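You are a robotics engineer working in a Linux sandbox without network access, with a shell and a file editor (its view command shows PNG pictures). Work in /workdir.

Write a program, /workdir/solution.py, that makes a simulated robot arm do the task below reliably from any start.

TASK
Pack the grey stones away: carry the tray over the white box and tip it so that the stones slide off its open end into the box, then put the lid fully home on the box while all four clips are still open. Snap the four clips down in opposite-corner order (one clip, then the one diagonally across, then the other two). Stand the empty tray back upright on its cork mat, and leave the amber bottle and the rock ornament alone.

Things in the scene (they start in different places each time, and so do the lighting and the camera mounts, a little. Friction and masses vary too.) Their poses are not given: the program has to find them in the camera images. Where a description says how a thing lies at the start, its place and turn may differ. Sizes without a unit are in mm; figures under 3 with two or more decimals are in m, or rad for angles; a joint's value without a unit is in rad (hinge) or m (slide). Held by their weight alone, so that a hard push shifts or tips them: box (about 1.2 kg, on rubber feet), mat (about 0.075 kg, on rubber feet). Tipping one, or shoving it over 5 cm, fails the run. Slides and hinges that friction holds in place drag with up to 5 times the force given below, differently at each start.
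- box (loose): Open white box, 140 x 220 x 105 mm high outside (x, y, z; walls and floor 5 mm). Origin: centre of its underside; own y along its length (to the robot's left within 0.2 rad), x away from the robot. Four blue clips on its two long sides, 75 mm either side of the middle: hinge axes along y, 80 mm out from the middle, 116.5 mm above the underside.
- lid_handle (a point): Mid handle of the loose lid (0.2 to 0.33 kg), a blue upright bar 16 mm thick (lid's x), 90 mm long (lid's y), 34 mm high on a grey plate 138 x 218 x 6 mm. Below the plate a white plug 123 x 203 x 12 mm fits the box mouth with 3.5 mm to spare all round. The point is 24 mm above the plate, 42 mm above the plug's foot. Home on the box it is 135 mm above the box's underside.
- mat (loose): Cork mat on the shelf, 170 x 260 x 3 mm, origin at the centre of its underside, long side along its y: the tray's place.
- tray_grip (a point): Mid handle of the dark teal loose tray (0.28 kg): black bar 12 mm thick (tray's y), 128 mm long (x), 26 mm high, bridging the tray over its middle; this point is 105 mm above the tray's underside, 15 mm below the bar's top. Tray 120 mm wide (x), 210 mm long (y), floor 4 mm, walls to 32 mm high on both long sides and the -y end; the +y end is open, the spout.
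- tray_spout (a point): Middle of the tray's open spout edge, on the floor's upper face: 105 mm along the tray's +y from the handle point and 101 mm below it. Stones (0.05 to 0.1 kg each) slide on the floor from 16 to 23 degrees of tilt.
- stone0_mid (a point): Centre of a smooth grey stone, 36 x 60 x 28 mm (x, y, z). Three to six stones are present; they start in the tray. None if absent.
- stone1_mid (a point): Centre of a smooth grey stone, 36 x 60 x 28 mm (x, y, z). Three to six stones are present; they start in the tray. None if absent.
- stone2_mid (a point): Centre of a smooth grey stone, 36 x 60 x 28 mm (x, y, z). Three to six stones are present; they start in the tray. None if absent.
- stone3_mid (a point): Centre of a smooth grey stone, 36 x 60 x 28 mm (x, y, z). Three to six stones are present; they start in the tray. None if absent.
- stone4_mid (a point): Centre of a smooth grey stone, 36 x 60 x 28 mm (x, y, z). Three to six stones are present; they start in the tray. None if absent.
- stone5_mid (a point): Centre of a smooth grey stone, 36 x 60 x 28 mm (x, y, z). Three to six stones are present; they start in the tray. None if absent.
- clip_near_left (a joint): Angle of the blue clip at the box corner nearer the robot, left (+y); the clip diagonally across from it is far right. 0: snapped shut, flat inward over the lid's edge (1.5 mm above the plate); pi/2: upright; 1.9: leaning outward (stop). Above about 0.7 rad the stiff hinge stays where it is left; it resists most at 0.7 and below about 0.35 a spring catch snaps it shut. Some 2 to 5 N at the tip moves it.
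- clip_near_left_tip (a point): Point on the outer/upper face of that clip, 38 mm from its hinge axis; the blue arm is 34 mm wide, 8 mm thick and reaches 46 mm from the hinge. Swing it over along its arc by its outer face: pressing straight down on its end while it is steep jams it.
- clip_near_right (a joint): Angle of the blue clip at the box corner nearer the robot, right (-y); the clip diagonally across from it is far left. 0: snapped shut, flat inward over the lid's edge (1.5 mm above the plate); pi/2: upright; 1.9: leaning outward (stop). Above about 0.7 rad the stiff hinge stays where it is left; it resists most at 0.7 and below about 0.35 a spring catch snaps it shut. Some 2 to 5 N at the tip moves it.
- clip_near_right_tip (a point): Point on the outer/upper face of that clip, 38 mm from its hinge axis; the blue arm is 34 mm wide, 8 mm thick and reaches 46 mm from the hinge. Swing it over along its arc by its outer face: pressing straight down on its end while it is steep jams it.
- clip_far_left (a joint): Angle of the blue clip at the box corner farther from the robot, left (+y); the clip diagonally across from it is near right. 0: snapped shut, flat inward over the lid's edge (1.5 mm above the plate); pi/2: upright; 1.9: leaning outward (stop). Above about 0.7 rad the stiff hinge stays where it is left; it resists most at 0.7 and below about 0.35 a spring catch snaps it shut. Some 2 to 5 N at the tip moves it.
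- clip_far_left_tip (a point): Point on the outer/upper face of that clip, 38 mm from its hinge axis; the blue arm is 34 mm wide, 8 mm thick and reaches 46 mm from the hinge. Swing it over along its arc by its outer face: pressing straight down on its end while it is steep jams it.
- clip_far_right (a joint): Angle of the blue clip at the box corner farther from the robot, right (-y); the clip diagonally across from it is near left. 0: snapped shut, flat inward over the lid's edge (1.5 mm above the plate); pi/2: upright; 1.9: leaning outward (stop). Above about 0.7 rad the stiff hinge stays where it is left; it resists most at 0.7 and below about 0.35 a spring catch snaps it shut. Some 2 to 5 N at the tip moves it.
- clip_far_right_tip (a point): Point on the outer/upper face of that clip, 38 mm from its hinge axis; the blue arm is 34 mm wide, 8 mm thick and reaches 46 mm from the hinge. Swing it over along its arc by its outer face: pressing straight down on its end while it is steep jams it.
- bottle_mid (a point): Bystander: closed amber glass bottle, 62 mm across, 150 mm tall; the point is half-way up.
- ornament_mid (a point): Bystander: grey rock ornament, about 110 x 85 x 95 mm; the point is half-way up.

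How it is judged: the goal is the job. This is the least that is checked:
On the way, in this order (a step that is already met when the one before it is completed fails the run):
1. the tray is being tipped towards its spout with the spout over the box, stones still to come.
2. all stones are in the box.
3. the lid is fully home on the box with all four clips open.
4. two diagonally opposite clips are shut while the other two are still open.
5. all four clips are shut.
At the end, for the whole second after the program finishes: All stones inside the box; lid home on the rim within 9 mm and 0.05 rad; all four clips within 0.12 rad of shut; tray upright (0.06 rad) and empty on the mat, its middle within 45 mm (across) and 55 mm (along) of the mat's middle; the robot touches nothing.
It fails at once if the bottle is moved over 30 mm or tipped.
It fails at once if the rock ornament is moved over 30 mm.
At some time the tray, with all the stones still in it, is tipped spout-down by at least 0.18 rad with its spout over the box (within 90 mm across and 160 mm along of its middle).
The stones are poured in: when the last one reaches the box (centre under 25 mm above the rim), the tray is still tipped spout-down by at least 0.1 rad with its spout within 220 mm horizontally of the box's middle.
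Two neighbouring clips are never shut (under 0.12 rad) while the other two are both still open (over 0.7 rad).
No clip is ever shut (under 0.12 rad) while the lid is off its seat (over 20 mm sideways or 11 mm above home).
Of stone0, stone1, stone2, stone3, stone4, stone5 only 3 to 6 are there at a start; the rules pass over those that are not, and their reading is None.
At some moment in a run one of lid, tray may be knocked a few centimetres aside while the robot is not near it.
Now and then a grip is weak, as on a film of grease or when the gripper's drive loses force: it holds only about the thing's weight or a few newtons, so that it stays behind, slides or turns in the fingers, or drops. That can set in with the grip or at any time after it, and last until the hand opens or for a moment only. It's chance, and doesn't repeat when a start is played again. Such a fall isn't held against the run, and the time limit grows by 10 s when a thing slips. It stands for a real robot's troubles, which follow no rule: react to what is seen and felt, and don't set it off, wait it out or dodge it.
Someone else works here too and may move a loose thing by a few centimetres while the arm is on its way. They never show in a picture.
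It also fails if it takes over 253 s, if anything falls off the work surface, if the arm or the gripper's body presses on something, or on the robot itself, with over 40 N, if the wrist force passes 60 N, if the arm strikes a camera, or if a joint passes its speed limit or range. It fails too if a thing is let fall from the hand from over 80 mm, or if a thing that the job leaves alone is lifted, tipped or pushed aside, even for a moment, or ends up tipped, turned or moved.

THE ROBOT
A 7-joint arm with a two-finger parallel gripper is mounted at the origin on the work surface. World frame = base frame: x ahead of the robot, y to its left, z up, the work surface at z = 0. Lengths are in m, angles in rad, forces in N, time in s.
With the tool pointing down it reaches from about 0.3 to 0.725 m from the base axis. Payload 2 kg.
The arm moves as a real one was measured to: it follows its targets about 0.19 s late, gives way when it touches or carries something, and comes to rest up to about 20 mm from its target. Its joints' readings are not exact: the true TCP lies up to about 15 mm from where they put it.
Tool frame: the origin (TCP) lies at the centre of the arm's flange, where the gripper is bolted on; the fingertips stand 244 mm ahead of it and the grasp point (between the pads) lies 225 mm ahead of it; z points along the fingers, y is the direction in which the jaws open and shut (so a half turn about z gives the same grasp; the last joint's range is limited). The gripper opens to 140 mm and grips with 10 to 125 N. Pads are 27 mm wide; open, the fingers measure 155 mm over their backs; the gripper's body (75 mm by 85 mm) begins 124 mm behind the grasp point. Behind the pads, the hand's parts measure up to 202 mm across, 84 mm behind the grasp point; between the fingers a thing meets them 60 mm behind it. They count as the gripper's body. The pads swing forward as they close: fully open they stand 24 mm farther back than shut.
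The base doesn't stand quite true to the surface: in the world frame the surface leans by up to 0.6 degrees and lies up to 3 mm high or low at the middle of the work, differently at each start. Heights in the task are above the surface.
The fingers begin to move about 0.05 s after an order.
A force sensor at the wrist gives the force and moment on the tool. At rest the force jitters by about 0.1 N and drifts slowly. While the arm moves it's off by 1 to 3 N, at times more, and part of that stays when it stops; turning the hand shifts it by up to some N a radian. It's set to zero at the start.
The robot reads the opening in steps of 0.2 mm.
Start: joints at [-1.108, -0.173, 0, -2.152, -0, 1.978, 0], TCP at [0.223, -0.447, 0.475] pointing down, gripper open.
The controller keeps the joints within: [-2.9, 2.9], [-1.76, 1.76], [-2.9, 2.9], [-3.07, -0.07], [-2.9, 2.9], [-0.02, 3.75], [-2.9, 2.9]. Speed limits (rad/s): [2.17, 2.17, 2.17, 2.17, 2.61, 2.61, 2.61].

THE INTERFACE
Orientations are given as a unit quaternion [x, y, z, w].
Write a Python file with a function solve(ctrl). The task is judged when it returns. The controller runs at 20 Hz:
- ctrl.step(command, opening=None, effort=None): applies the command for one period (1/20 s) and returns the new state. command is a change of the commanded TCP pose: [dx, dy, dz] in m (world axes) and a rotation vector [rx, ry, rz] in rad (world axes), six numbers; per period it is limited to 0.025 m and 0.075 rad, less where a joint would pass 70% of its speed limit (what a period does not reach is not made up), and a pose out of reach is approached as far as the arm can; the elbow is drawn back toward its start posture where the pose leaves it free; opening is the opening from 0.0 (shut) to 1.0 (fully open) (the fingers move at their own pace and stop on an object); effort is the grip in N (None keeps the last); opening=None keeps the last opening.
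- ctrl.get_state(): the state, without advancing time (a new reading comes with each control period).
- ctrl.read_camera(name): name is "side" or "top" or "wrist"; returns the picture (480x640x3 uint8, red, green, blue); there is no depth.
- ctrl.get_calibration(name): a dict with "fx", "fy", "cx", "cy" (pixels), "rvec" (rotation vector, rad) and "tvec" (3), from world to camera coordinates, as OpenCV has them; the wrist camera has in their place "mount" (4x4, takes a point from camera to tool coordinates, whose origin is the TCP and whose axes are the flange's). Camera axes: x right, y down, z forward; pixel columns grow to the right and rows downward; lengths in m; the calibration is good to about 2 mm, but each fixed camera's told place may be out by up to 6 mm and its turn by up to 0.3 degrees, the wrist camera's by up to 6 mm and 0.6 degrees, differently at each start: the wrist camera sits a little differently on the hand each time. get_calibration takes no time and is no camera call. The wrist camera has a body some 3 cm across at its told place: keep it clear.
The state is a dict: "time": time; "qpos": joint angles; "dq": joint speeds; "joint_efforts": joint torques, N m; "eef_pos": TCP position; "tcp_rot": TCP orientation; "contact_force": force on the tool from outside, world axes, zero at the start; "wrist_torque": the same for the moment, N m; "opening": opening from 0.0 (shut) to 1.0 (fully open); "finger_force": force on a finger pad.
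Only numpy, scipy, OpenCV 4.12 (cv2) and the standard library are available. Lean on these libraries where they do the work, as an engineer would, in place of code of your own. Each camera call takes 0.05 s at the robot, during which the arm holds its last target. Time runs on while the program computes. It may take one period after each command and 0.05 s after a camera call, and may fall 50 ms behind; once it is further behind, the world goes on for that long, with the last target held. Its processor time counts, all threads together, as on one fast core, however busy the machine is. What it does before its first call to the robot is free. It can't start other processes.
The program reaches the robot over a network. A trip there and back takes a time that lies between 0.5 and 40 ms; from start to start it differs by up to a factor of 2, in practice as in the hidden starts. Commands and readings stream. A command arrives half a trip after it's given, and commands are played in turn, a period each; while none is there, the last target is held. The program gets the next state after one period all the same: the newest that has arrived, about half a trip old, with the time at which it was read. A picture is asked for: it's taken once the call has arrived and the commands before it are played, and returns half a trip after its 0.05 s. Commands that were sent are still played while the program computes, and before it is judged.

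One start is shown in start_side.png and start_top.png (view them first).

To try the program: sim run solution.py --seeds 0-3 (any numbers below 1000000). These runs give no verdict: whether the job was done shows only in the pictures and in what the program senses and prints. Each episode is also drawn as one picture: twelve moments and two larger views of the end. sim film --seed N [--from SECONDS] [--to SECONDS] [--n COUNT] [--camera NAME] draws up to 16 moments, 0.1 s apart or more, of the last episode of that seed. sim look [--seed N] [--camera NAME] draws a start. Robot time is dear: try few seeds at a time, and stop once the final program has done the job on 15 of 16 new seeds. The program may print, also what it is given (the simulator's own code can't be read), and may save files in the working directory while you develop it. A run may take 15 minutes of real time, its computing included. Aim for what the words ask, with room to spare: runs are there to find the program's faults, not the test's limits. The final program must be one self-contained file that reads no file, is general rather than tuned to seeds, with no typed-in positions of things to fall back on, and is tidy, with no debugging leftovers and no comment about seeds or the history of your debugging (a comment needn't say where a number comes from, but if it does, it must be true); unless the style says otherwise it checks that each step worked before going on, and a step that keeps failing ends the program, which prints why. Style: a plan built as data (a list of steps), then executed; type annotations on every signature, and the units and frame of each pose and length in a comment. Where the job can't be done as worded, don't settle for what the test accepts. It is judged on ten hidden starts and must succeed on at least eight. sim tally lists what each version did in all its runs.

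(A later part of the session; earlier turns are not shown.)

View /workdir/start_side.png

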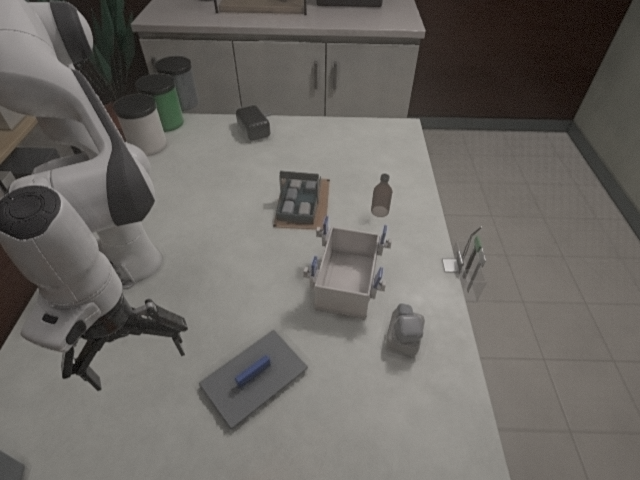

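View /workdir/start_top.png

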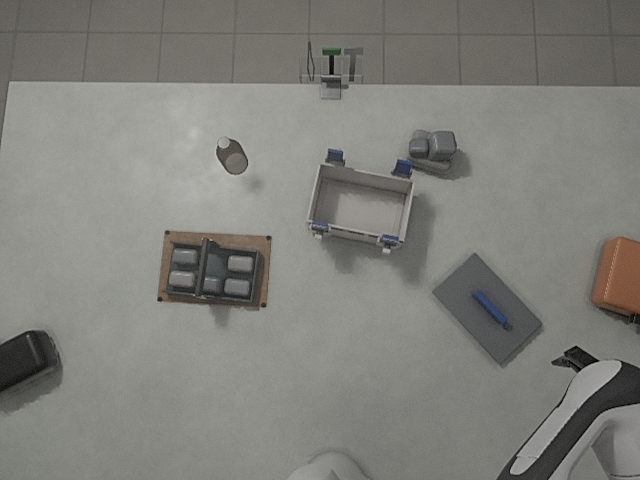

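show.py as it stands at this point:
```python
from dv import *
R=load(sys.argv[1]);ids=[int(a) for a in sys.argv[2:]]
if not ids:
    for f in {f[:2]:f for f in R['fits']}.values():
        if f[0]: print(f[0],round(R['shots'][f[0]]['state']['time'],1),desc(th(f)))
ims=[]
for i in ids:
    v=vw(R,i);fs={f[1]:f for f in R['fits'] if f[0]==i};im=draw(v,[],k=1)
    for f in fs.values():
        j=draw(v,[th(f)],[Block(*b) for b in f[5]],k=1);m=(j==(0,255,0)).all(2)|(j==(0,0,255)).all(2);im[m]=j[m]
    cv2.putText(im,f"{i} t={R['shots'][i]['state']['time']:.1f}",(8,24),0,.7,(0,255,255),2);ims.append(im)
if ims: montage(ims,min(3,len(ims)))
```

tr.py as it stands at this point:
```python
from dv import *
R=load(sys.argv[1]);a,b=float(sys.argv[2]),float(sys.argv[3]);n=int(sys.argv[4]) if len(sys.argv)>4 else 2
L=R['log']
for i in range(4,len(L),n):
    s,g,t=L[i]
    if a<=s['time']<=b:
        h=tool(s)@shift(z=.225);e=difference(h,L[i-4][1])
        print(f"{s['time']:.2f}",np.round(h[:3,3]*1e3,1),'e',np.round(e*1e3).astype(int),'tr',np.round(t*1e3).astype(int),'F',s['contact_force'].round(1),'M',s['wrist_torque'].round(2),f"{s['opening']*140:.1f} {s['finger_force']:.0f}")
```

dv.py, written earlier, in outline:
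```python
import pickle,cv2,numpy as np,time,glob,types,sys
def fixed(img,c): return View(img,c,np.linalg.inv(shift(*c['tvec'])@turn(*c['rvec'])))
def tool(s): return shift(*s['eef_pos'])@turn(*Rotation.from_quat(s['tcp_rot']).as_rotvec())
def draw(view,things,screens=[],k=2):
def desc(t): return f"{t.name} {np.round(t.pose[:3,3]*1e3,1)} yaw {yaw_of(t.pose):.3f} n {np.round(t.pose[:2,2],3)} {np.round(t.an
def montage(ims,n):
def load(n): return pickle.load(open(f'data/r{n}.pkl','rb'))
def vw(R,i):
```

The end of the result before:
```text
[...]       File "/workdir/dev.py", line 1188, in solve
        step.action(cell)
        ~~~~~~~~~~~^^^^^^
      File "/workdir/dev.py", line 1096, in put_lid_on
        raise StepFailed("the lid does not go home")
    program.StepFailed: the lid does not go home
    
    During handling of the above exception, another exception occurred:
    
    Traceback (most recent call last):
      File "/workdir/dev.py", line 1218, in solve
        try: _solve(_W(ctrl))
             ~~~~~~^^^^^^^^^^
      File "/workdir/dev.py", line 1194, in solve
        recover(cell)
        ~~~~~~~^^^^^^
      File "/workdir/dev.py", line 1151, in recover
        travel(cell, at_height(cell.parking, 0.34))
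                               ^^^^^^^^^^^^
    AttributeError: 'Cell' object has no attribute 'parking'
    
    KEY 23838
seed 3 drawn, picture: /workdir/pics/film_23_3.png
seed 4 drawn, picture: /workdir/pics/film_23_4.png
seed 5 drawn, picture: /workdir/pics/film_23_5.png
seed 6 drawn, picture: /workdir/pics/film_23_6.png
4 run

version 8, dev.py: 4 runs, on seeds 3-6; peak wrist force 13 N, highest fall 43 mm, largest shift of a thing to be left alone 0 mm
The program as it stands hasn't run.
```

```bash
cd /workdir; python3 show.py 6 | tail -22; python3 show.py 4 | sed -n 15,30p;python3 show.py 5 | sed -n 15,33p; python3 tr.py 5 71 76 3; python3 tr.py 6 71 76 3
```

```text
11 41.8 tray [546.5 346.1 188.3] yaw -0.102 n [-0.006  0.011] [] s=0.95
11 41.8 mat [510.9 348.9   7.4] yaw -0.127 n [0. 0.] [] s=0.90
12 49.7 tray [517.  347.5  10. ] yaw -0.130 n [-0.002  0.003] [] s=0.81
12 49.7 mat [509.7 350.6  10.7] yaw -0.123 n [-0.004  0.001] [] s=0.91
13 53.7 box [614.2 -64.8  11.3] yaw -0.069 n [-0.002  0.004] [1.8  1.76 1.51 1.52] s=0.77
14 57.3 lid [ 405.7 -257.5    5.5] yaw -0.949 n [-0.004  0.   ] [] s=0.82
15 59.7 lid [ 406.2 -254.1    7.4] yaw -0.941 n [-0.005 -0.003] [] s=0.89
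16 62.4 lid [ 406.7 -253.2    7.5] yaw -0.942 n [-0.006 -0.   ] [] s=0.79
17 63.2 lid [ 407.1 -253.6    7.4] yaw -0.943 n [-0.008 -0.002] [] s=0.85
18 64.3 lid [ 408.1 -253.    39. ] yaw -0.944 n [-0.013 -0.009] [] s=0.83
19 68.2 lid [486.5 -25.4 200. ] yaw -0.075 n [ 0.006 -0.002] [] s=0.83
19 68.2 box [616.2 -66.6  11.5] yaw -0.067 n [-0.002  0.004] [1.8  1.76 1.51 1.52] s=0.78
20 71.3 lid [615.8 -66.6 169.6] yaw -0.061 n [0.003 0.022] [] s=0.88
20 71.3 box [614.7 -65.3  11.4] yaw -0.067 n [-0.002  0.004] [1.8  1.76 1.51 1.52] s=0.84
21 76.4 lid [484.7 -25.2 201.3] yaw -0.069 n [-0.004 -0.012] [] s=0.82
21 76.4 box [616.2 -66.5  11.6] yaw -0.069 n [-0.002  0.004] [1.8  1.76 1.51 1.52] s=0.77
22 79.4 lid [615.8 -65.2 169.8] yaw -0.065 n [0.003 0.018] [] s=0.88
22 79.4 box [614.7 -65.3  11.5] yaw -0.069 n [-0.002  0.004] [1.8  1.76 1.51 1.52] s=0.82
23 86.0 lid [484.8 -24.6 201.6] yaw -0.069 n [-0.004 -0.009] [] s=0.82
23 86.0 box [616.  -66.7  11.7] yaw -0.068 n [-0.002  0.004] [1.8  1.76 1.51 1.52] s=0.78
24 89.0 lid [615.5 -65.5 169.7] yaw -0.066 n [0.003 0.012] [] s=0.86
24 89.0 box [614.6 -64.9  11.6] yaw -0.068 n [-0.002  0.004] [1.8  1.76 1.51 1.52] s=0.92
12 45.7 tray [ 490.  -274.7   14.3] yaw -0.218 n [-0.002  0.007] [] s=0.79
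12 45.7 mat [ 487.4 -268.5    9.1] yaw -0.212 n [0.    0.004] [] s=0.90
13 49.3 box [573.4  51.2  10.2] yaw -0.188 n [-0.002  0.003] [1.64 1.58 1.76 1.53] s=0.72
14 53.6 lid [475.4 392.6   9.9] yaw 1.215 n [-0.006  0.001] [] s=0.93
15 56.0 lid [471.9 395.9   9.2] yaw 1.219 n [-0.01   0.001] [] s=0.92
16 58.9 lid [470.5 397.    7.5] yaw 1.220 n [-0.001 -0.003] [] s=0.85
17 59.6 lid [470.4 396.    7.7] yaw 1.211 n [-0.006 -0.006] [] s=0.92
18 60.8 lid [470.8 397.5  36.3] yaw 1.220 n [ 0.006 -0.01 ] [] s=0.89
19 65.5 lid [433.3  11.4 202.4] yaw -0.182 n [0.01  0.014] [] s=0.86
19 65.5 box [574.6  51.   10.6] yaw -0.183 n [-0.002  0.003] [1.64 1.58 1.76 1.53] s=0.76
20 68.6 lid [572.6  51.1 168.7] yaw -0.187 n [ 0.003 -0.005] [] s=0.89
20 68.6 box [573.8  53.5  10.7] yaw -0.183 n [-0.002  0.003] [1.64 1.58 1.76 1.53] s=0.70
21 71.3 lid [572.8  54.2 124. ] yaw -0.181 n [0.004 0.016] [] s=0.90
21 71.3 box [573.3  54.2  10.8] yaw -0.183 n [-0.002  0.003] [1.64 1.58 1.76 1.53] s=0.33
22 74.4 lid [434.2  14.6 200.8] yaw -0.185 n [-0.003  0.003] [] s=0.85
22 74.4 box [574.4  51.   10.9] yaw -0.183 n [-0.002  0.003] [1.64 1.58 1.76 1.53] s=0.77
12 47.2 tray [535.7 258.7   8.4] yaw -0.303 n [-0.002 -0.   ] [] s=0.85
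12 47.2 mat [529.1 260.7   9.1] yaw -0.295 n [-0.003 -0.001] [] s=0.92
13 51.0 box [584.5 -95.7   6.5] yaw -0.107 n [-0.001  0.005] [1.59 1.79 1.79 1.57] s=0.79
14 54.5 lid [ 515.6 -369.1   13.9] yaw 1.113 n [0.005 0.01 ] [] s=0.83
15 56.9 lid [ 517.3 -364.9    3.3] yaw 1.120 n [-0.01  0.  ] [] s=0.84
16 59.3 lid [ 517.7 -363.4    1.2] yaw 1.120 n [-0.002 -0.002] [] s=0.77
17 60.1 lid [ 517.4 -365.3    1.4] yaw 1.122 n [-0.007  0.001] [] s=0.80
18 61.3 lid [ 518.4 -366.2   34.4] yaw 1.121 n [-0.01  0.  ] [] s=0.82
19 65.6 lid [ 448.4 -136.5  195.5] yaw -0.105 n [0.002 0.011] [] s=0.88
19 65.6 box [585.1 -97.4   6.8] yaw -0.104 n [-0.001  0.005] [1.59 1.79 1.79 1.57] s=0.79
20 68.7 lid [584.4 -96.7 163.2] yaw -0.109 n [ 0.003 -0.016] [] s=0.90
20 68.7 box [584.9 -95.7   6.9] yaw -0.104 n [-0.001  0.005] [1.59 1.79 1.79 1.57] s=0.60
21 71.7 lid [583.9 -95.5 120.4] yaw -0.105 n [0.    0.009] [] s=0.90
21 71.7 box [585.3 -91.8   7. ] yaw -0.104 n [-0.001  0.005] [1.6  1.79 1.79 1.57] s=0.50
22 77.3 lid [588.2 -95.   98.7] yaw -0.107 n [-0.016  0.016] [] s=0.92
22 77.3 box [584.6 -95.6   7.1] yaw -0.111 n [-0.001  0.005] [1.59 1.8  1.96 1.56] s=0.61
23 80.8 lid [587.5 -92.6 101.2] yaw -0.104 n [0.001 0.002] [] s=0.91
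24 87.0 lid [588.1 -94.9  98.4] yaw -0.106 n [-0.014  0.016] [] s=0.94
24 87.0 box [584.7 -95.7   7.2] yaw -0.109 n [-0.     0.005] [-0.05  1.79  1.77  1.56] s=0.62
71.03 [584.4 -94.1 179.4] e [-1  0 -1 -2 -1 -2] tr [  1  -1  10   0 -12  -2] F [ 0.6 -0.4 -2.2] M [ 0.06 -0.12 -0.03] 13.0 80
71.17 [584.6 -94.1 173.4] e [-1  0 -1 -2 -1 -2] tr [  1  -1  10   0 -12  -1] F [ 0.7  0.2 -2.4] M [ 0.1  -0.13 -0.03] 13.0 80
71.33 [584.6 -94.1 167.6] e [-1  0  0 -2 -1 -2] tr [  1  -1  10   0 -12  -1] F [ 0.9  0.2 -2.6] M [ 0.1  -0.15 -0.02] 13.0 80
71.47 [584.5 -94.1 164.7] e [-1  0  1 -2  1 -2] tr [  1  -1  10   0 -12  -1] F [ 1.  -0.1 -2.5] M [ 0.1  -0.15 -0.02] 13.0 80
71.62 [584.8 -94.2 164.6] e [-1  0  1 -2  0 -2] tr [  2  -1  10   1 -12  -1] F [ 0.9 -0.1 -2.6] M [ 0.08 -0.15 -0.02] 13.0 80
71.93 [584.8 -94.2 164.6] e [-1  0  1 -2  0 -1] tr [  2  -1  10   1 -12  -1] F [ 1.1 -0.2 -2.4] M [ 0.09 -0.15 -0.03] 13.0 80
72.08 [584.9 -93.8 164.6] e [-1  0  1 -3  0 -1] tr [  2  -1  10   1 -12  -1] F [ 0.8 -0.2 -2.3] M [ 0.07 -0.15 -0.03] 13.0 80
72.23 [585.1 -92.4 164.6] e [-1  0  1 -4  0  2] tr [  2   0  10   2 -12  -1] F [ 1.  -0.2 -2. ] M [ 0.1  -0.15 -0.02] 13.0 80
72.38 [585.3 -91.2 164.6] e [-1 -1  0 -5  1  4] tr [  2   0  10   3 -12  -1] F [ 1.  -0.1 -2.1] M [ 0.11 -0.17 -0.03] 13.0 80
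72.53 [585.3 -91.2 164.6] e [-1 -1  0 -5  1  4] tr [  2   0  10   4 -12  -2] F [ 1.  -0.3 -2.1] M [ 0.09 -0.17 -0.03] 13.0 80
72.68 [585.7 -91.6 164.3] e [ 0 -1  0 -6  0  3] tr [  2   0  10   6 -12  -3] F [ 1.1 -0.  -2. ] M [ 0.08 -0.14 -0.02] 13.0 80
72.83 [586.  -91.9 161.6] e [ 0 -2  1 -6 -1  3] tr [  2   0  10   7 -12  -3] F [ 0.5 -0.5 -1.8] M [ 0.08 -0.15 -0.03] 13.0 80
72.98 [586.  -92.  157.4] e [ 0 -2  1 -6  0  3] tr [  2   1  10   8 -12  -4] F [ 0.5 -0.3 -2.4] M [ 0.09 -0.13 -0.03] 13.0 80
73.13 [585.9 -91.8 153.2] e [ 0 -2  0 -5  0  4] tr [  2   1  10   9 -12  -5] F [ 0.6 -0.4 -1.9] M [ 0.07 -0.14 -0.03] 13.0 80
73.28 [585.9 -91.6 149.3] e [ 0 -1  0 -5  0  4] tr [  2   1  10  10 -12  -5] F [ 1.2 -0.1 -2. ] M [ 0.1  -0.16 -0.02] 13.0 80
73.43 [585.9 -91.3 145.7] e [ 0 -1  0 -4  0  3] tr [  2   2  10  11 -12  -6] F [ 1.  -0.4 -2.2] M [ 0.07 -0.16 -0.03] 13.0 80
73.58 [586.4 -91.1 143.5] e [ 0 -1  2 -2 -2  1] tr [  2   2  10  12 -12  -6] F [-0.2 -0.2  0.8] M [ 0.31 -0.03  0.04] 13.0 81
73.73 [587.  -91.  142.9] e [ 1 -1  5 -1 -5  0] tr [  2   2  10  12 -12  -6] F [-0.4 -0.2  1.7] M [0.34 0.   0.07] 13.0 81
73.88 [587.4 -91.  142.2] e [ 1 -1  8 -1 -8 -1] tr [  2   2  10  12 -11  -6] F [-1.  -0.2  3.6] M [0.48 0.06 0.11] 13.0 81
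74.03 [587.7 -91.  141.6] e [ 2 -1 11 -1 -9 -1] tr [ 2  2 10 12 -9 -6] F [-1.9 -0.3  5.6] M [0.6  0.24 0.12] 13.0 81
74.18 [587.6 -91.  141.4] e [ 2 -1 15 -1 -9 -1] tr [ 2  2 10 12 -9 -6] F [-2.4 -0.4  7.2] M [0.65 0.37 0.13] 13.0 82
74.33 [588.  -90.8 142.6] e [ 0  0  1  0 -2  0] tr [ 2  2 10 12 -9 -6] F [-1.  -0.3  1.4] M [ 0.34  0.3  -0.02] 13.0 81
74.48 [588.1 -90.7 142.6] e [ 0  0  1  0 -2  0] tr [ 2  2 10 12 -9 -6] F [0.6 0.1 0. ] M [ 0.07 -0.08 -0.01] 45.6 0
74.63 [588.1 -90.8 142.6] e [ 0  0  1  0 -2  0] tr [ 2  2 10 12 -9 -6] F [ 0.5 -0.1 -0.3] M [ 0.07 -0.07 -0.01] 70.0 0
74.78 [588.1 -90.8 142.6] e [ 0  0  1 -1 -2  0] tr [ 2  2 10 12 -9 -6] F [ 0.6  0.1 -0.4] M [ 0.08 -0.08 -0.02] 70.0 0
74.93 [588.1 -90.9 142.6] e [ 0  0  1 -1 -2  0] tr [ 2  2 10 12 -8 -6] F [0.5 0.1 0.1] M [ 0.08 -0.09 -0.01] 70.0 0
75.08 [588.2 -90.9 145.3] e [ 1  0  3 -1 -1  0] tr [ 2  2 10 12 -8 -6] F [ 0.6 -0.  -0.7] M [ 0.09 -0.08 -0.02] 70.0 0
75.23 [588.9 -91.2 157.2] e [ 1  0  7 -1  0 -1] tr [ 2  2 10 12 -8 -6] F [ 1.6  0.4 -0.9] M [ 0.08 -0.12 -0.02] 70.0 0
75.38 [589.3 -91.3 175.6] e [ 2  0 11 -1 -1 -2] tr [ 2  2 10 12 -8 -6] F [ 0.9  0.3 -0.8] M [ 0.07 -0.11 -0.02] 70.0 0
75.53 [589.2 -90.8 197.3] e [ 2  0 13  1 -2 -5] tr [ 1  2 10 12 -8 -6] F [ 0.8  0.3 -0.4] M [ 0.08 -0.08 -0.01] 70.0 0
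75.68 [589.  -90.1 218. ] e [ 1  1 13  3 -5 -7] tr [ 1  2  9 12 -8 -6] F [ 1.1 -0.2  0.4] M [ 0.07 -0.1  -0.01] 70.0 0
75.83 [588.8 -89.7 233.3] e [ 1  1 11  4 -6 -8] tr [ 1  2  8 12 -7 -5] F [0.7 0.1 0.5] M [ 0.06 -0.07 -0.02] 70.0 0
75.98 [588.7 -89.5 240. ] e [ 1  1  8  4 -7 -8] tr [ 1  2  6 11 -6 -3] F [0.7 0.  0.4] M [ 0.05 -0.09 -0.02] 70.0 0
71.04 [615.  -67.1 212. ] e [ 0 -1 -1  0  4  2] tr [  2  -2  10 -14 -12   2] F [-2.  -2.3 -2.9] M [-0.16 -0.1  -0.11] 13.2 81
71.19 [614.9 -67.3 210.2] e [ 0 -1 -1  0  4  2] tr [  2  -2  11 -14 -13   1] F [-2.2 -2.3 -2.9] M [-0.16 -0.09 -0.1 ] 13.2 81
71.49 [615.4 -67.3 210.3] e [ 0 -1 -1 -1  3  2] tr [  2  -2  11 -14 -13   1] F [-2.  -2.2 -2.5] M [-0.15 -0.1  -0.11] 13.2 81
71.64 [615.4 -67.2 210.3] e [ 0 -1 -1  0  2  1] tr [  2  -2  11 -14 -14   1] F [-1.9 -1.9 -2.7] M [-0.17 -0.09 -0.11] 13.2 81
71.79 [615.4 -66.4 210.2] e [ 2  0 -1 -2  3 -1] tr [  2  -2  11 -13 -14   1] F [-1.8 -2.2 -2.6] M [-0.17 -0.1  -0.11] 13.2 81
71.94 [615.2 -66.9 210.2] e [ 2 -1 -1 -5  3 -1] tr [  1  -1  12 -12 -15   1] F [-1.7 -2.5 -2.8] M [-0.21 -0.11 -0.1 ] 13.2 81
72.09 [614.6 -66.9 210.5] e [ 1 -1  0 -4  2 -1] tr [  1  -1  12 -11 -15   1] F [-2.  -2.4 -2.8] M [-0.2 -0.1 -0.1] 13.2 81
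72.24 [613.9 -66.8 211. ] e [ 1 -1  0 -3  1 -1] tr [  1  -1  12 -10 -16   1] F [-1.8 -2.2 -2.6] M [-0.21 -0.1  -0.1 ] 13.2 81
72.39 [613.3 -66.7 211.5] e [ 0 -1  1 -2  1 -1] tr [  1  -1  12 -10 -16   1] F [-1.9 -2.  -2.8] M [-0.2  -0.06 -0.09] 13.2 81
72.54 [613.3 -66.8 209.7] e [ 0 -1 -1 -1 -1 -2] tr [  1  -1  12 -10 -16   1] F [-1.5 -2.3 -2.8] M [-0.2  -0.08 -0.1 ] 13.2 81
72.69 [612.3 -66.9 204.7] e [-1 -1  0 -2 -1 -2] tr [  1  -1  12 -10 -16   1] F [-1.9 -2.  -2.2] M [-0.22 -0.08 -0.1 ] 13.2 81
72.84 [611.6 -66.7 198.6] e [-2 -1  0 -2 -1 -2] tr [  1  -1  12  -9 -16   1] F [-2.1 -1.9 -2.3] M [-0.21 -0.08 -0.1 ] 13.2 81
72.99 [611.5 -66.6 192.3] e [-2 -1 -1 -2 -1 -2] tr [  1  -1  12  -9 -16   1] F [-1.9 -2.  -2.6] M [-0.21 -0.08 -0.09] 13.2 81
73.14 [611.7 -66.5 186.1] e [-2  0 -1 -2 -1 -1] tr [  2  -1  12  -9 -16   2] F [-1.5 -1.9 -2.5] M [-0.21 -0.08 -0.1 ] 13.2 81
73.29 [611.9 -66.5 180.1] e [-1  0 -1 -2 -1 -1] tr [  2  -1  12  -9 -16   2] F [-2.2 -2.2 -2.9] M [-0.2  -0.08 -0.1 ] 13.2 81
73.44 [612.4 -66.5 174.6] e [-1  0  0 -2 -2 -1] tr [  2  -1  12  -9 -16   2] F [-5.1 -2.7  9.2] M [-0.4   0.61 -0.06] 13.2 83
73.59 [613.9 -66.8 174.8] e [ 1 -1  6 -3 -7 -2] tr [  2  -1  12  -9 -15   2] F [-3.1 -1.8 -0. ] M [-0.13  0.24 -0.09] 13.2 81
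73.74 [613.8 -66.8 175. ] e [ 1  0  0 -1 -5  0] tr [  2  -1  12  -9 -14   2] F [-1.7 -1.9 -2.7] M [-0.2  -0.12 -0.09] 13.2 81
73.89 [612.4 -66.8 178.4] e [ 0  0  1 -1  1  0] tr [  1  -1  12  -9 -14   2] F [-1.9 -1.9 -3.5] M [-0.2  -0.08 -0.09] 13.2 81
74.04 [611.8 -67.1 190.8] e [-1 -1  3 -1  2 -1] tr [  1   0  12  -9 -14   2] F [-1.9 -2.4 -3.4] M [-0.19 -0.09 -0.1 ] 13.2 81
74.19 [611.7 -67.2 209.2] e [-1 -1  7 -1  1 -1] tr [  1   0  12  -9 -14   2] F [-2.3 -2.2 -2.9] M [-0.19 -0.08 -0.1 ] 13.2 81
74.34 [611.6 -67.  227.6] e [-1  0  8 -1 -1 -2] tr [  2   0  12  -9 -14   2] F [-1.9 -1.9 -2.5] M [-0.18 -0.07 -0.09] 13.2 81
74.49 [611.6 -66.7 240.6] e [-1  0  7 -1 -3 -2] tr [  2   0  12  -9 -14   2] F [-1.7 -2.  -2.3] M [-0.18 -0.06 -0.1 ] 13.2 81
74.64 [611.8 -66.6 245.5] e [-1  0  5 -1 -4 -1] tr [  2   0  10  -9 -13   2] F [-2.  -2.1 -2.1] M [-0.19 -0.09 -0.1 ] 13.2 81
74.79 [611.6 -66.6 245.5] e [-1  0  3 -1 -3 -1] tr [  2   0   9  -9 -12   2] F [-1.5 -2.4 -2.6] M [-0.22 -0.13 -0.1 ] 13.2 81
74.94 [609.3 -65.6 242.8] e [-2  1  1  0  2  0] tr [  2   0   9  -9 -12   2] F [-1.4 -2.  -2.7] M [-0.22 -0.12 -0.1 ] 13.2 81
75.09 [602.8 -62.7 239.4] e [-2  1 -3  0  6  3] tr [  2   0   9  -9 -12   2] F [-0.9 -1.9 -2.4] M [-0.26 -0.22 -0.09] 13.2 81
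75.24 [589.1 -57.  238.7] e [-1  2 -4  0  9  6] tr [  1   0   9  -9 -12   2] F [-1.2 -2.2 -3.2] M [-0.25 -0.2  -0.11] 13.2 81
75.39 [568.4 -49.3 240.5] e [-1  4 -2  0 11  7] tr [  1   0   9  -9 -13   2] F [-1.8 -2.1 -2.8] M [-0.2  -0.17 -0.1 ] 13.2 81
75.54 [543.7 -41.3 242.7] e [-2  4  0 -1 12  8] tr [  1   0   9  -9 -13   1] F [-2.3 -2.8 -2.3] M [-0.19 -0.11 -0.11] 13.2 81
75.69 [519.4 -34.5 244. ] e [-2  4  2 -1 11  7] tr [  0   0   9  -9 -14   1] F [-2.3 -1.8 -2.7] M [-0.18 -0.04 -0.1 ] 13.2 81
75.84 [499.9 -29.7 244.3] e [-3  3  2 -2 10  7] tr [  0  -1   9  -9 -15   0] F [-2.5 -1.7 -2.4] M [-0.17 -0.01 -0.09] 13.2 81
75.99 [487.9 -27.2 243.9] e [-3  1  2 -2  6  6] tr [  0  -1   8  -8 -16  -1] F [-2.2 -1.6 -3.2] M [-0.17  0.   -0.09] 13.2 81
```

```bash
cd /workdir; python3 show.py 6 9 10 13; cp m.png m1.png; python3 show.py 5 13 21 22; cp m.png m2.png;  python3 show.py 4 13 20 21; python3 -c "
import cv2,numpy as np;cv2.imwrite('m.png',np.vstack([cv2.imread(f) for f in ('m1.png','m2.png','m.png')]))"; python3 tr.py 6 27 38 5; sim film --seed 6 --from 29 --to 38 --n 16 --camera wrist
```

View /workdir/m.png

```text
27.03 [ 607.2 -173.4  289. ] e [ -1  -1   0 -12   0  -5] tr [ -1  -1  19 -13 -21  -9] F [-2.  -0.8 -6.4] M [-0.13 -0.02 -0.05] 10.0 78
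27.28 [ 608.2 -169.4  283.2] e [  0   0  -1 -16   0  -6] tr [ -1   0  19 -11 -21  -7] F [-1.8 -0.3 -6.1] M [ 0.08 -0.08 -0.04] 10.0 78
27.53 [ 609.  -164.4  270.9] e [  0   0  -3 -15   1  -6] tr [ -1   0  18 -10 -21  -6] F [-2.  -0.1 -6.9] M [ 0.27 -0.1  -0.05] 10.0 78
27.78 [ 609.4 -156.2  257.5] e [  0   3  -4 -11   2  -5] tr [ -1   0  18 -10 -21  -5] F [-1.9 -0.6 -6.7] M [ 0.6  -0.14 -0.05] 10.0 78
28.03 [ 609.1 -150.3  248.2] e [ 0  4 -3 -3  1 -4] tr [ -1  -1  19 -10 -21  -3] F [-1.5 -0.2 -7.5] M [ 0.81 -0.16 -0.04] 10.0 78
28.28 [ 608.4 -149.8  245.7] e [-1  2 -1  5  0 -3] tr [ -1  -2  20 -11 -21  -2] F [-1.8 -0.5 -7.1] M [ 0.8  -0.16 -0.05] 10.0 78
28.53 [ 608.5 -150.5  247.1] e [-1  1  0  4 -2 -2] tr [  0  -3  20 -12 -21  -1] F [-1.7 -0.3 -7. ] M [ 0.85 -0.17 -0.05] 10.0 78
29.45 [ 608.5 -150.8  247.3] e [-1  1  1  3 -2 -2] tr [  0  -3  20 -13 -20  -1] F [-1.8 -0.4 -7.3] M [ 0.85 -0.16 -0.04] 10.0 78
29.70 [ 609.1 -150.8  248.9] e [-1  0  0  3 -4 -2] tr [  1  -3  20 -14 -19   0] F [-1.7 -0.6 -7.3] M [ 0.84 -0.16 -0.04] 10.0 78
29.95 [ 609.7 -150.7  250. ] e [-1 -1  1  1 -5 -1] tr [  1  -3  20 -15 -18   0] F [-1.6 -0.2 -7. ] M [ 0.86 -0.18 -0.05] 10.0 78
30.20 [ 609.3 -150.1  244.5] e [-1 -1  1 -3 -1 -1] tr [  2  -3  19 -15 -16   0] F [-2.2 -0.2 -7. ] M [ 0.88 -0.15 -0.06] 10.0 78
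30.45 [ 610.6 -147.4  231.6] e [ 0  0 -2 -1  2 -1] tr [  2  -3  18 -15 -16   0] F [-2.   0.1 -7.2] M [ 1.02 -0.2  -0.06] 10.0 78
30.70 [ 611.  -146.2  227.5] e [ 0  1 -2  2  3 -1] tr [  2  -3  19 -15 -17   0] F [-2.  -0.1 -6.9] M [ 1.01 -0.18 -0.06] 10.0 78
30.95 [ 611.1 -146.4  227.5] e [ 0  0 -2  1  2  0] tr [  2  -3  20 -15 -18   0] F [-1.9 -0.3 -7.1] M [ 1.01 -0.18 -0.06] 10.0 78
31.20 [ 611.1 -147.   227.7] e [ 0  0 -2  1  2  0] tr [  2  -3  21 -15 -19   0] F [-1.9 -0.2 -7. ] M [ 1.02 -0.19 -0.07] 10.0 78
31.45 [ 611.4 -147.4  228.1] e [ 0  0 -2  0  2  0] tr [  2  -3  22 -16 -19   0] F [-2.1  0.  -6.8] M [ 1.05 -0.19 -0.07] 10.0 78
31.70 [ 611.8 -147.9  228.8] e [ 1  0 -2 -1  1  1] tr [  2  -3  23 -16 -19   0] F [-2.3 -0.2 -7.2] M [ 1.11 -0.19 -0.07] 10.0 78
31.95 [ 612.5 -148.8  229.8] e [ 2  0 -2 -2 -1  2] tr [  1  -3  24 -16 -19   0] F [-2.5 -0.3 -7.4] M [ 1.18 -0.17 -0.08] 10.0 78
32.20 [ 612.9 -149.9  231.7] e [ 2  0 -1 -3 -3  2] tr [  0  -3  25 -17 -19   0] F [-2.  -0.3 -6.9] M [ 1.25 -0.23 -0.06] 10.0 78
32.45 [ 611.2 -151.3  233.9] e [ 1  0  1 -3  0  1] tr [  0  -3  25 -17 -18  -1] F [-1.8 -0.1 -6.8] M [ 1.35 -0.19 -0.08] 10.0 78
32.70 [ 611.1 -153.1  235.7] e [ 1  0  2 -3  0  0] tr [  0  -4  24 -18 -18  -1] F [-1.8 -0.3 -7.3] M [ 1.45 -0.22 -0.06] 10.0 78
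32.95 [ 611.1 -154.7  237.6] e [ 1  0  2 -3 -1  0] tr [ -1  -4  24 -18 -18  -1] F [-1.6  0.1 -7.2] M [ 1.57 -0.23 -0.06] 10.0 78
33.20 [ 610.8 -156.3  238.5] e [ 1  1  2 -3 -2 -1] tr [ -1  -4  23 -19 -18  -1] F [-1.9  0.  -7.4] M [ 1.69 -0.24 -0.08] 10.0 78
33.45 [ 610.1 -157.7  238.3] e [ 0  1  1 -2 -1 -1] tr [ -1  -4  22 -20 -18  -1] F [-1.8 -0.7 -6.9] M [ 1.74 -0.24 -0.06] 10.0 78
33.70 [ 609.4 -159.4  238.7] e [-1  0  1 -2 -2 -1] tr [ -1  -5  22 -20 -17  -1] F [-2.1 -0.5 -7. ] M [ 1.75 -0.23 -0.07] 10.0 78
33.95 [ 609.  -161.7  239.8] e [-1 -1  2 -4 -2 -1] tr [ -1  -5  22 -21 -17  -1] F [-1.9 -0.6 -4.8] M [ 1.57 -0.16 -0.08] 10.0 78
34.20 [ 609.6 -163.2  241.7] e [ 0 -1  3 -6 -4  1] tr [ -1  -5  21 -20 -16  -1] F [-1.7 -0.9 -4.1] M [ 1.4  -0.13 -0.08] 10.0 80
34.45 [ 610.1 -163.9  243. ] e [ 0 -1  4 -6 -6  1] tr [ -1  -4  19 -19 -14  -1] F [-1.4 -0.  -3. ] M [ 1.37 -0.16 -0.05] 9.8 80
34.70 [ 610.1 -164.2  243.5] e [ 0 -1  4 -4 -7  1] tr [ -1  -4  17 -17 -11  -1] F [-1.2 -0.3 -3.3] M [ 1.35 -0.24 -0.05] 9.8 81
34.95 [ 609.9 -164.1  243.6] e [ 0 -1  4 -2 -7  1] tr [ -1  -4  15 -16  -8  -1] F [-1.6 -0.7 -3.5] M [ 1.32 -0.28 -0.05] 9.8 81
35.20 [ 609.8 -164.4  242.9] e [ 0 -1  4 -3 -5  0] tr [ -1  -3  13 -16  -5  -1] F [-1.6 -1.  -3.2] M [ 1.23 -0.33 -0.04] 9.8 81
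35.45 [ 608.9 -163.3  243.1] e [ -1  -1   2 -15   0   1] tr [ -1  -3  12 -16  -4  -1] F [-1.1 -1.1 -3.7] M [ 1.35 -0.31 -0.03] 9.8 81
35.70 [ 609.6 -154.2  248.5] e [ -1   3   1 -13   3   4] tr [  0  -2  12 -16  -4  -1] F [-1.6 -0.7 -3.7] M [ 1.59 -0.29 -0.04] 9.8 81
35.95 [ 611.  -147.8  251.5] e [ 0  5 -1  2  0  4] tr [  0  -3  12 -16  -4  -2] F [-1.8 -0.2 -3.7] M [ 1.79 -0.26 -0.05] 9.8 81
36.20 [ 610.6 -150.6  252. ] e [ 0  2 -1  2  0  0] tr [  0  -3  12 -16  -4  -2] F [-1.7 -0.7 -3.5] M [ 1.7  -0.27 -0.06] 9.8 81
36.56 [ 610.5 -151.2  252.4] e [ 0  1  0  0  0 -1] tr [  0  -3  12 -16  -4  -2] F [-1.8 -0.8 -3.8] M [ 1.72 -0.27 -0.06] 9.8 81
36.81 [ 610.6 -151.7  252.9] e [ 0  1  0 -2 -1  0] tr [  0  -3  12 -16  -4  -2] F [-1.7 -0.9 -3.5] M [ 1.74 -0.27 -0.06] 9.8 81
37.06 [ 611.2 -152.3  253.3] e [ 0  0  0  0 -4 -1] tr [  0  -3  12 -15  -4  -2] F [-2.  -0.6 -3.7] M [ 1.67 -0.25 -0.07] 9.8 81
37.31 [ 611.3 -152.5  256.2] e [ 1  1  0 13  0 -5] tr [  0  -4  12 -13  -3  -1] F [-1.7 -0.5 -4.3] M [ 1.65 -0.32 -0.03] 9.8 81
37.56 [ 610.6 -157.   266.1] e [ 0  1  1 30  2 -7] tr [  0  -4  13 -12  -4  -1] F [-2.3  0.2 -3.3] M [ 1.34 -0.21 -0.07] 9.8 81
37.81 [ 612.3 -166.1  279.3] e [  2  -3   4  35 -10  -4] tr [ -1  -4  13 -12  -4   0] F [-1.1 -0.5 -2.8] M [ 0.87 -0.24 -0.02] 9.8 81
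picture: /workdir/pics/part_1_6.png
```

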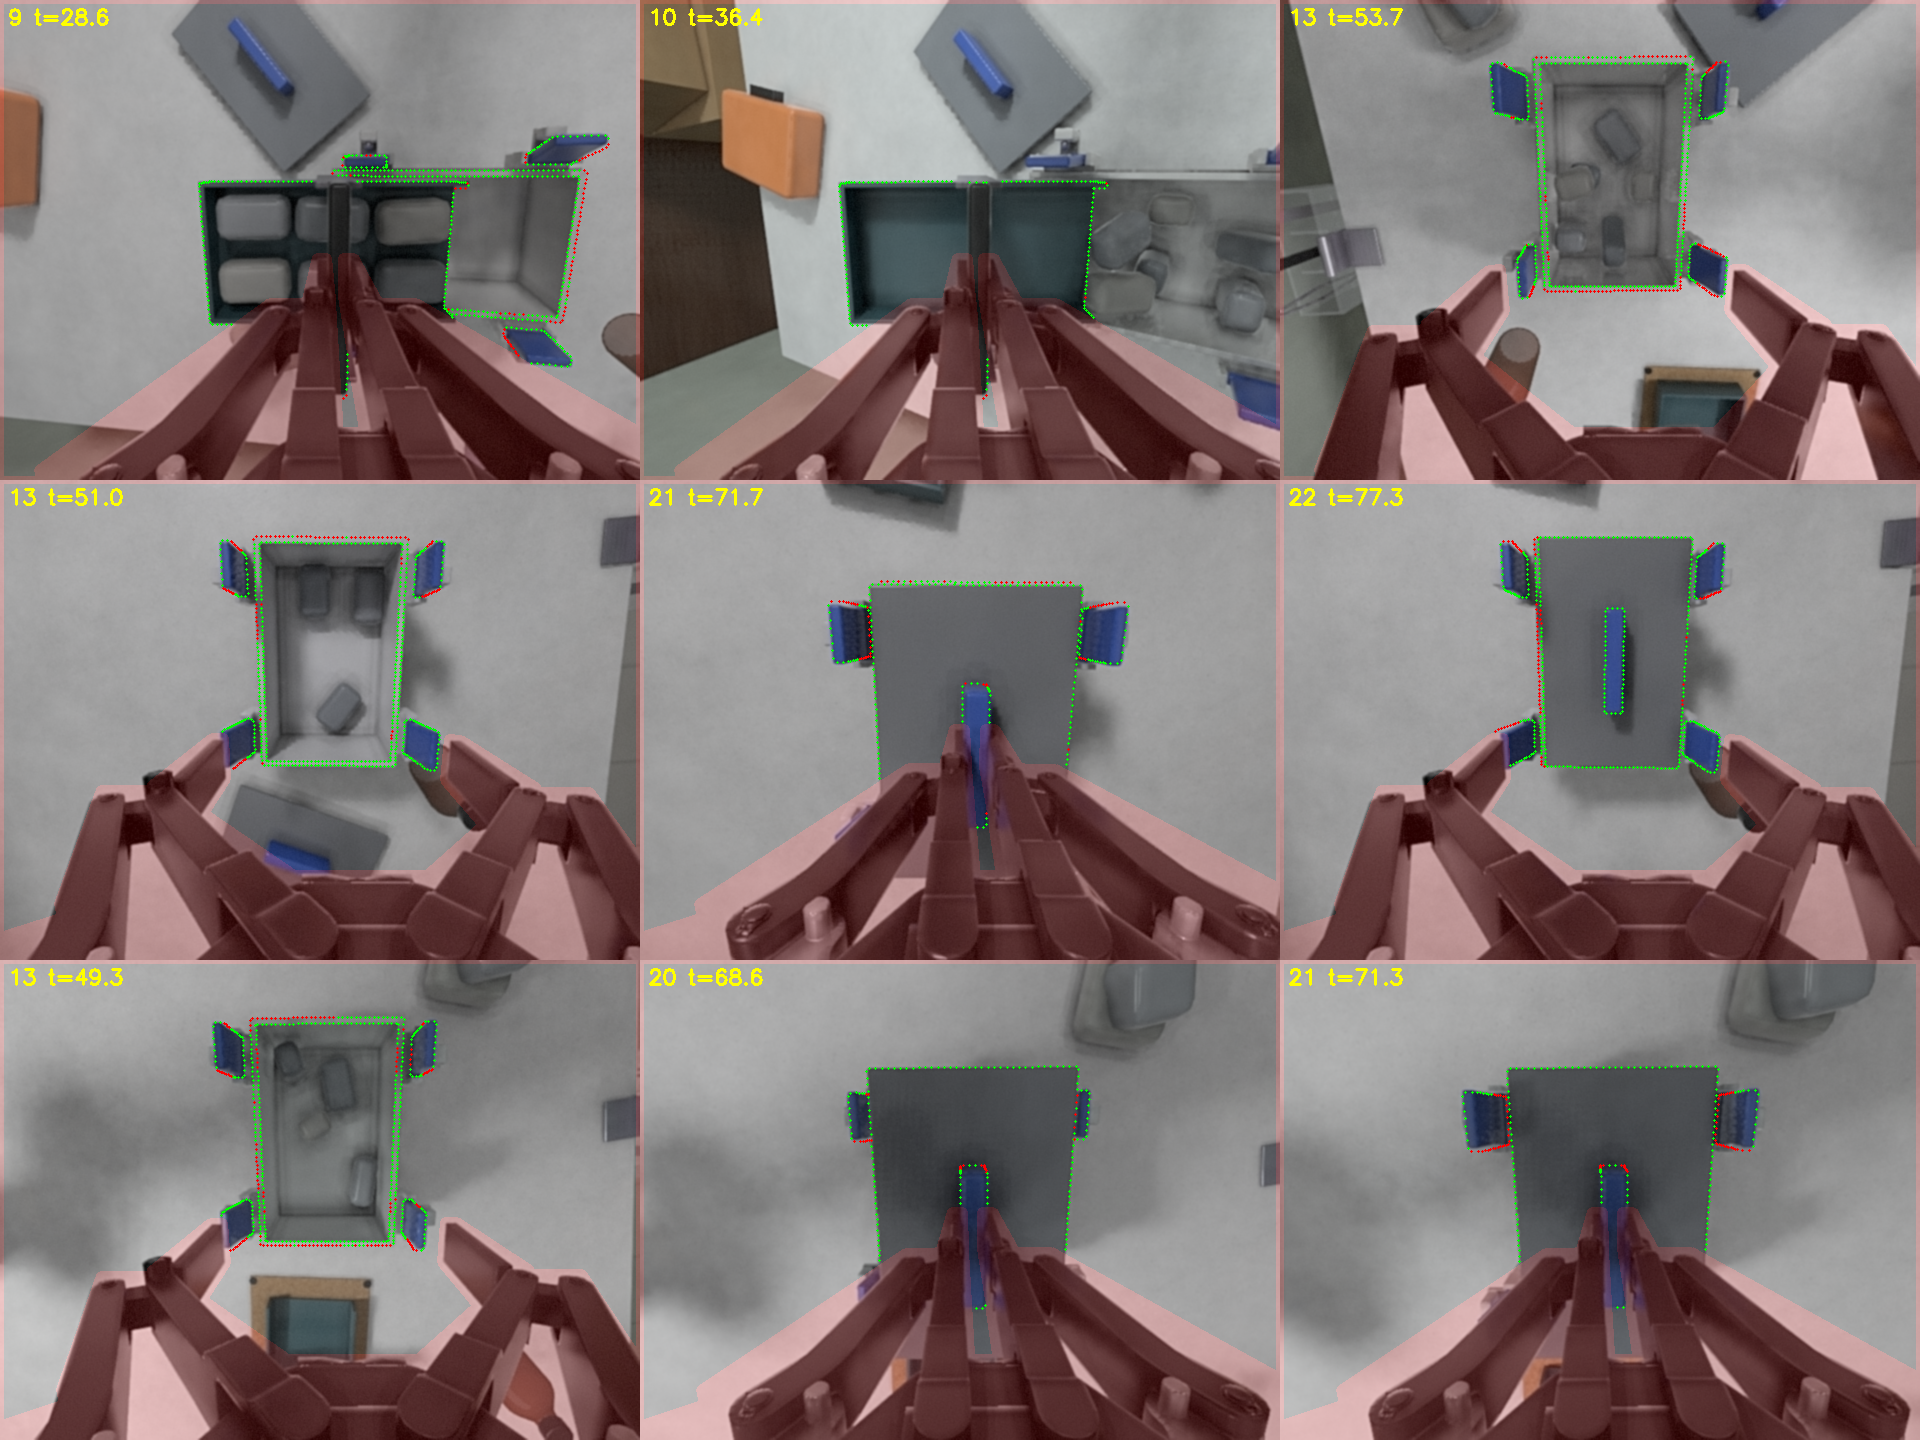

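View /workdir/pics/part_1_6.png

```bash
cd /workdir; sim film --seed 6 --from 45 --to 46 --n 1 --camera side; cat > a9.py <<'E'
from dv import *
import dv
cases=[]
for n in (2,3,4,5,6):
    R=load(n);F={(f[0],f[1]):f for f in R['fits']}
    for (i,name),f in F.items():
        if name=='box' and i>0 and f[4]>.3: cases.append((n,i,R['shots'][i],th(f),[Block(b[0],b[1]+[.004,.004,0],b[2]) for b in f[5]]))
cases=[c for c in cases if c[3].angles.min()>1]
print(len(cases))
def run(k1,half,x0,show=False):
    dv.clip_block=lambda name,a: Block(clip_frame(name,a)@shift(x=x0),np.array(half),'blue')
    out=[];P={}
    for n,i,s,t,sc in cases:
        c=s['cal'];K=np.array([[c['fx'],0,c['cx']],[0,c['fy'],c['cy']],[0,0,1]])
        v=View(cv2.undistort(s['img'],K,np.array([k1,0,0,0])),c,s['pose']);v.mask_gripper(tool(s['state']),s['state']['opening']*.14)
        f=refine(t._replace(pose=upright(t.pose,.105)),[v],sc,STANDING,.02);e=outline(f.blocks(),v,sc,.003);o,ok=match_edges(e,v,3);b=e.colours=='blue'
        side=b&(abs(abs(e.local[:,1])-half[1])<1e-6)&ok;top=b&(abs(e.local[:,0]-half[0])<1e-6)&ok&~side;bot=b&ok&~side&~top
        m=lambda x: np.mean(x) if len(x) else np.nan
        out.append([f.support,m(abs(o[ok&~b])),m(abs(o[ok&b])),m(o[side]),m(o[top]),m(o[bot]),m(o[ok&~b])])
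        if show: print(n,i,desc(f._replace(pose=f.pose@shift(z=.105))))
    print(k1,half,x0,np.nanmean(out,0))
if __name__=='__main__':
  for k1 in (0,-.03,-.06): run(k1,[.025,.017,.004],.021)
  for k1 in (.02,0,-.02,-.04): run(k1,[.024,.0157,.0035],.0212,k1==0)
E
python3 a9.py
```

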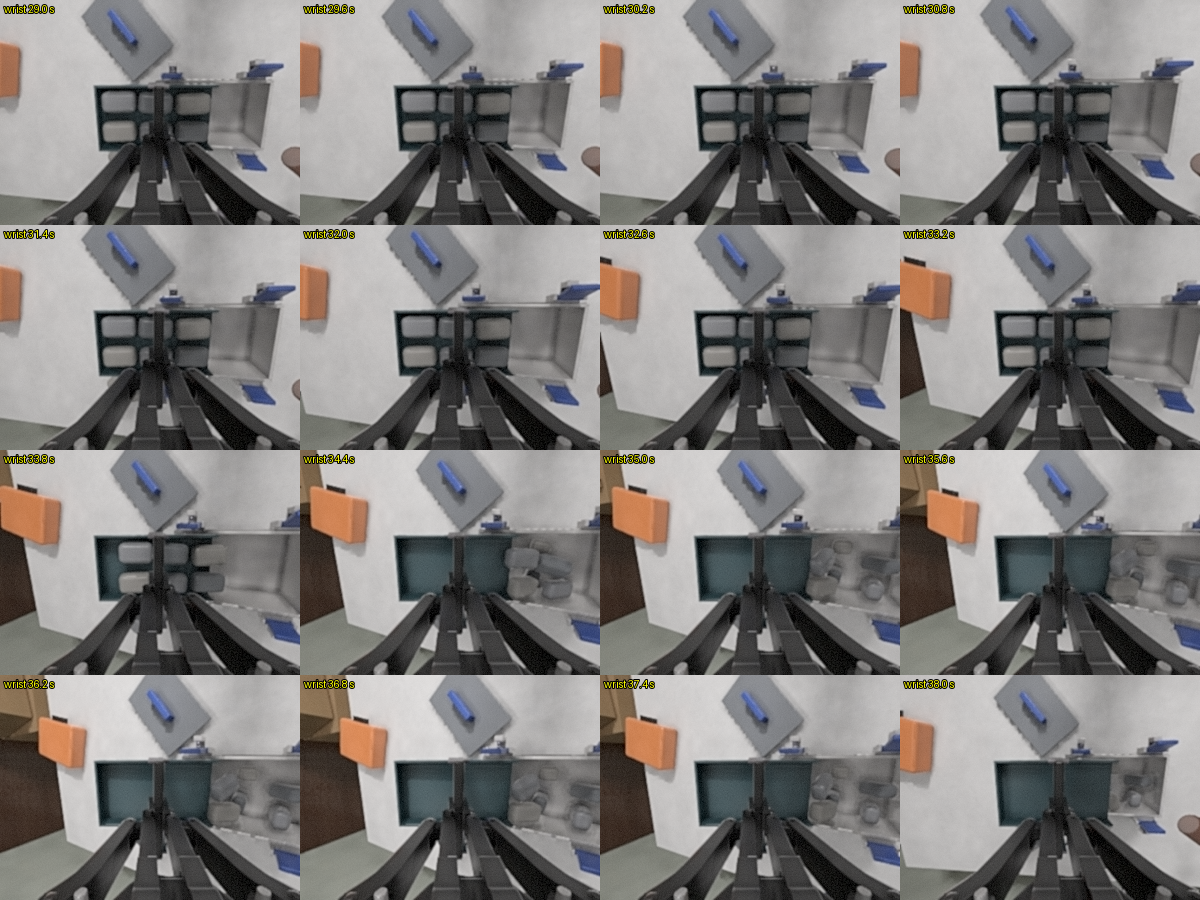

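```text
picture: /workdir/pics/part_2_6.png
48
0 [0.025, 0.017, 0.004] 0.021 [ 0.7487  0.4198  0.9368 -0.9898 -0.0664 -0.9643 -0.1049]
-0.03 [0.025, 0.017, 0.004] 0.021 [ 0.7301  0.4972  0.9788 -0.9312  0.0787 -1.0499 -0.0648]
-0.06 [0.025, 0.017, 0.004] 0.021 [ 0.705   0.6526  0.9683 -0.8319  0.1133 -0.9625 -0.0686]
0.02 [0.024, 0.0157, 0.0035] 0.0212 [ 0.8472  0.3769  0.6409  0.085   0.0831 -0.0048 -0.0474]
2 2 box [587.2  82.9 113.1] yaw -0.185 n [-0.007  0.006] [1.79 1.66 1.62 1.82] s=0.94
2 8 box [587.2  81.1 112.3] yaw -0.188 n [-0.011  0.007] [1.79 1.64 1.61 1.81] s=0.90
2 9 box [588.2  83.  115.5] yaw -0.184 n [-0.012  0.006] [1.79 1.64 1.61 1.8 ] s=0.88
2 13 box [587.3  82.9 112.6] yaw -0.184 n [-0.01   0.009] [1.78 1.67 1.61 1.83] s=0.93
2 19 box [585.3  73.9 116.7] yaw -0.183 n [-0.004 -0.002] [1.8  1.67 1.58 1.82] s=0.52
2 21 box [582.5 100.7 115.7] yaw -0.180 n [-0.007 -0.002] [1.8  1.67 1.58 1.82] s=0.89
2 22 box [581.2 103.9 116.4] yaw -0.183 n [-0.001 -0.   ] [1.76 1.66 1.58 1.82] s=0.97
2 23 box [580.3 104.9 116.7] yaw -0.184 n [-0.001 -0.001] [1.75 1.66 1.58 1.82] s=0.78
2 24 box [581.9 102.3 113.9] yaw -0.185 n [-0.007  0.002] [1.78 1.66 1.61 1.81] s=0.85
3 2 box [590.1 108.7 110.8] yaw 0.010 n [-0.005  0.013] [1.73 1.54 1.58 1.77] s=0.85
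3 8 box [592.4 105.7 107.2] yaw 0.015 n [-0.01   0.006] [1.75 1.53 1.61 1.76] s=0.85
3 9 box [592.3 109.2 109.6] yaw 0.010 n [-0.019  0.009] [1.76 1.53 1.59 1.74] s=0.84
3 20 box [590.  108.6 111. ] yaw 0.010 n [-0.004  0.013] [1.74 1.54 1.59 1.77] s=0.87
3 26 box [590.3 108.1 113.4] yaw 0.017 n [-0.003  0.   ] [1.74 1.54 1.57 1.77] s=0.88
3 27 box [589.6 111.8 114.6] yaw 0.012 n [ 0. -0.] [1.72 1.53 1.57 1.75] s=0.95
3 28 box [589.5 112.6 114.8] yaw 0.013 n [0. 0.] [1.71 1.53 1.57 1.74] s=0.88
3 29 box [589.7 110.1 112.7] yaw 0.011 n [-0.003  0.001] [1.73 1.53 1.58 1.76] s=0.89
4 2 box [573.4  52.  115.1] yaw -0.188 n [-0.004  0.011] [1.66 1.66 1.78 1.54] s=0.79
4 8 box [574.5  49.  113.9] yaw -0.187 n [-0.004  0.005] [1.67 1.68 1.79 1.54] s=0.73
4 9 box [575.4  51.7 115. ] yaw -0.186 n [-0.008  0.008] [1.68 1.68 1.79 1.54] s=0.67
4 13 box [573.3  51.8 115. ] yaw -0.189 n [-0.001  0.01 ] [1.66 1.6  1.77 1.54] s=0.78
4 19 box [573.7  51.4 116.9] yaw -0.183 n [-0.002  0.006] [1.67 1.6  1.76 1.54] s=0.86
4 20 box [573.4  54.9 118.9] yaw -0.186 n [-0.  0.] [1.64 1.58 1.76 1.53] s=0.99
4 21 box [573.1  56.  117.9] yaw -0.184 n [-0.     0.001] [1.64 1.58 1.76 1.53] s=0.62
4 22 box [573.5  51.4 117.2] yaw -0.183 n [-0.002  0.004] [1.67 1.6  1.76 1.54] s=0.86
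4 23 box [573.4  54.7 118.7] yaw -0.185 n [0. 0.] [1.64 1.58 1.76 1.53] s=0.95
4 24 box [573.3  55.8 117.9] yaw -0.183 n [-0.     0.001] [1.65 1.58 1.76 1.53] s=0.63
4 25 box [573.6  51.5 117.1] yaw -0.183 n [-0.002  0.005] [1.67 1.6  1.76 1.54] s=0.87
4 26 box [573.4  54.7 118.4] yaw -0.185 n [-0.  0.] [1.65 1.58 1.76 1.53] s=0.99
4 27 box [573.3  55.9 117.9] yaw -0.183 n [0.    0.001] [1.65 1.58 1.76 1.53] s=0.59
5 2 box [584.4 -95.9 111.8] yaw -0.106 n [-0.002  0.006] [1.6  1.84 1.95 1.58] s=0.86
5 8 box [583.7 -97.  107.9] yaw -0.107 n [-0.001  0.004] [1.61 1.86 1.97 1.6 ] s=0.79
5 9 box [585.7 -96.1 111.4] yaw -0.102 n [-0.003  0.004] [1.62 1.86 1.97 1.59] s=0.75
5 13 box [584.4 -95.  111.5] yaw -0.108 n [-0.005  0.01 ] [1.61 1.8  1.81 1.59] s=0.83
5 19 box [583.6 -96.8 114. ] yaw -0.100 n [-0.003  0.002] [1.59 1.8  1.79 1.59] s=0.88
5 20 box [584.7 -93.6 114.3] yaw -0.105 n [-0.  0.] [1.59 1.79 1.79 1.57] s=0.98
5 21 box [584.7 -92.2 114.3] yaw -0.105 n [-0.001 -0.001] [1.59 1.79 1.79 1.57] s=0.81
5 22 box [584.7 -95.4 113.2] yaw -0.107 n [-0.     0.003] [1.6  1.8  1.96 1.57] s=0.79
6 2 box [612.9 -66.3 114.7] yaw -0.072 n [-0.004  0.015] [1.82 1.85 1.51 1.54] s=0.75
6 8 box [614.8 -66.6 109.3] yaw -0.073 n [-0.003  0.004] [1.84 1.87 1.53 1.55] s=0.78
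6 9 box [615.7 -65.9 113.6] yaw -0.070 n [-0.005  0.007] [1.84 1.87 1.52 1.54] s=0.80
6 13 box [613.9 -64.3 116.3] yaw -0.070 n [-0.003  0.005] [1.82 1.77 1.53 1.53] s=0.81
6 19 box [614.8 -65.9 118.4] yaw -0.067 n [-0.002  0.005] [1.8  1.78 1.51 1.53] s=0.86
6 20 box [614.9 -64.3 119.4] yaw -0.072 n [-0.  0.] [1.8  1.75 1.5  1.52] s=0.96
6 21 box [614.6 -65.9 118.9] yaw -0.068 n [-0.002  0.004] [1.8  1.78 1.52 1.53] s=0.85
6 22 box [614.6 -64.  119.5] yaw -0.071 n [-0.  0.] [1.8  1.75 1.5  1.52] s=0.98
6 23 box [614.8 -66.  118.3] yaw -0.068 n [-0.001  0.005] [1.8  1.78 1.51 1.53] s=0.85
6 24 box [614.6 -64.1 119.7] yaw -0.071 n [-0.  0.] [1.8  1.75 1.5  1.52] s=0.96
0 [0.024, 0.0157, 0.0035] 0.0212 [ 0.8397  0.3643  0.6564  0.0728  0.1398 -0.0623 -0.0566]
-0.02 [0.024, 0.0157, 0.0035] 0.0212 [ 0.8038  0.4654  0.723   0.1024  0.2664 -0.1073 -0.0892]
-0.04 [0.024, 0.0157, 0.0035] 0.0212 [ 0.7794  0.5516  0.7597  0.1049  0.2451 -0.2058 -0.0677]
```

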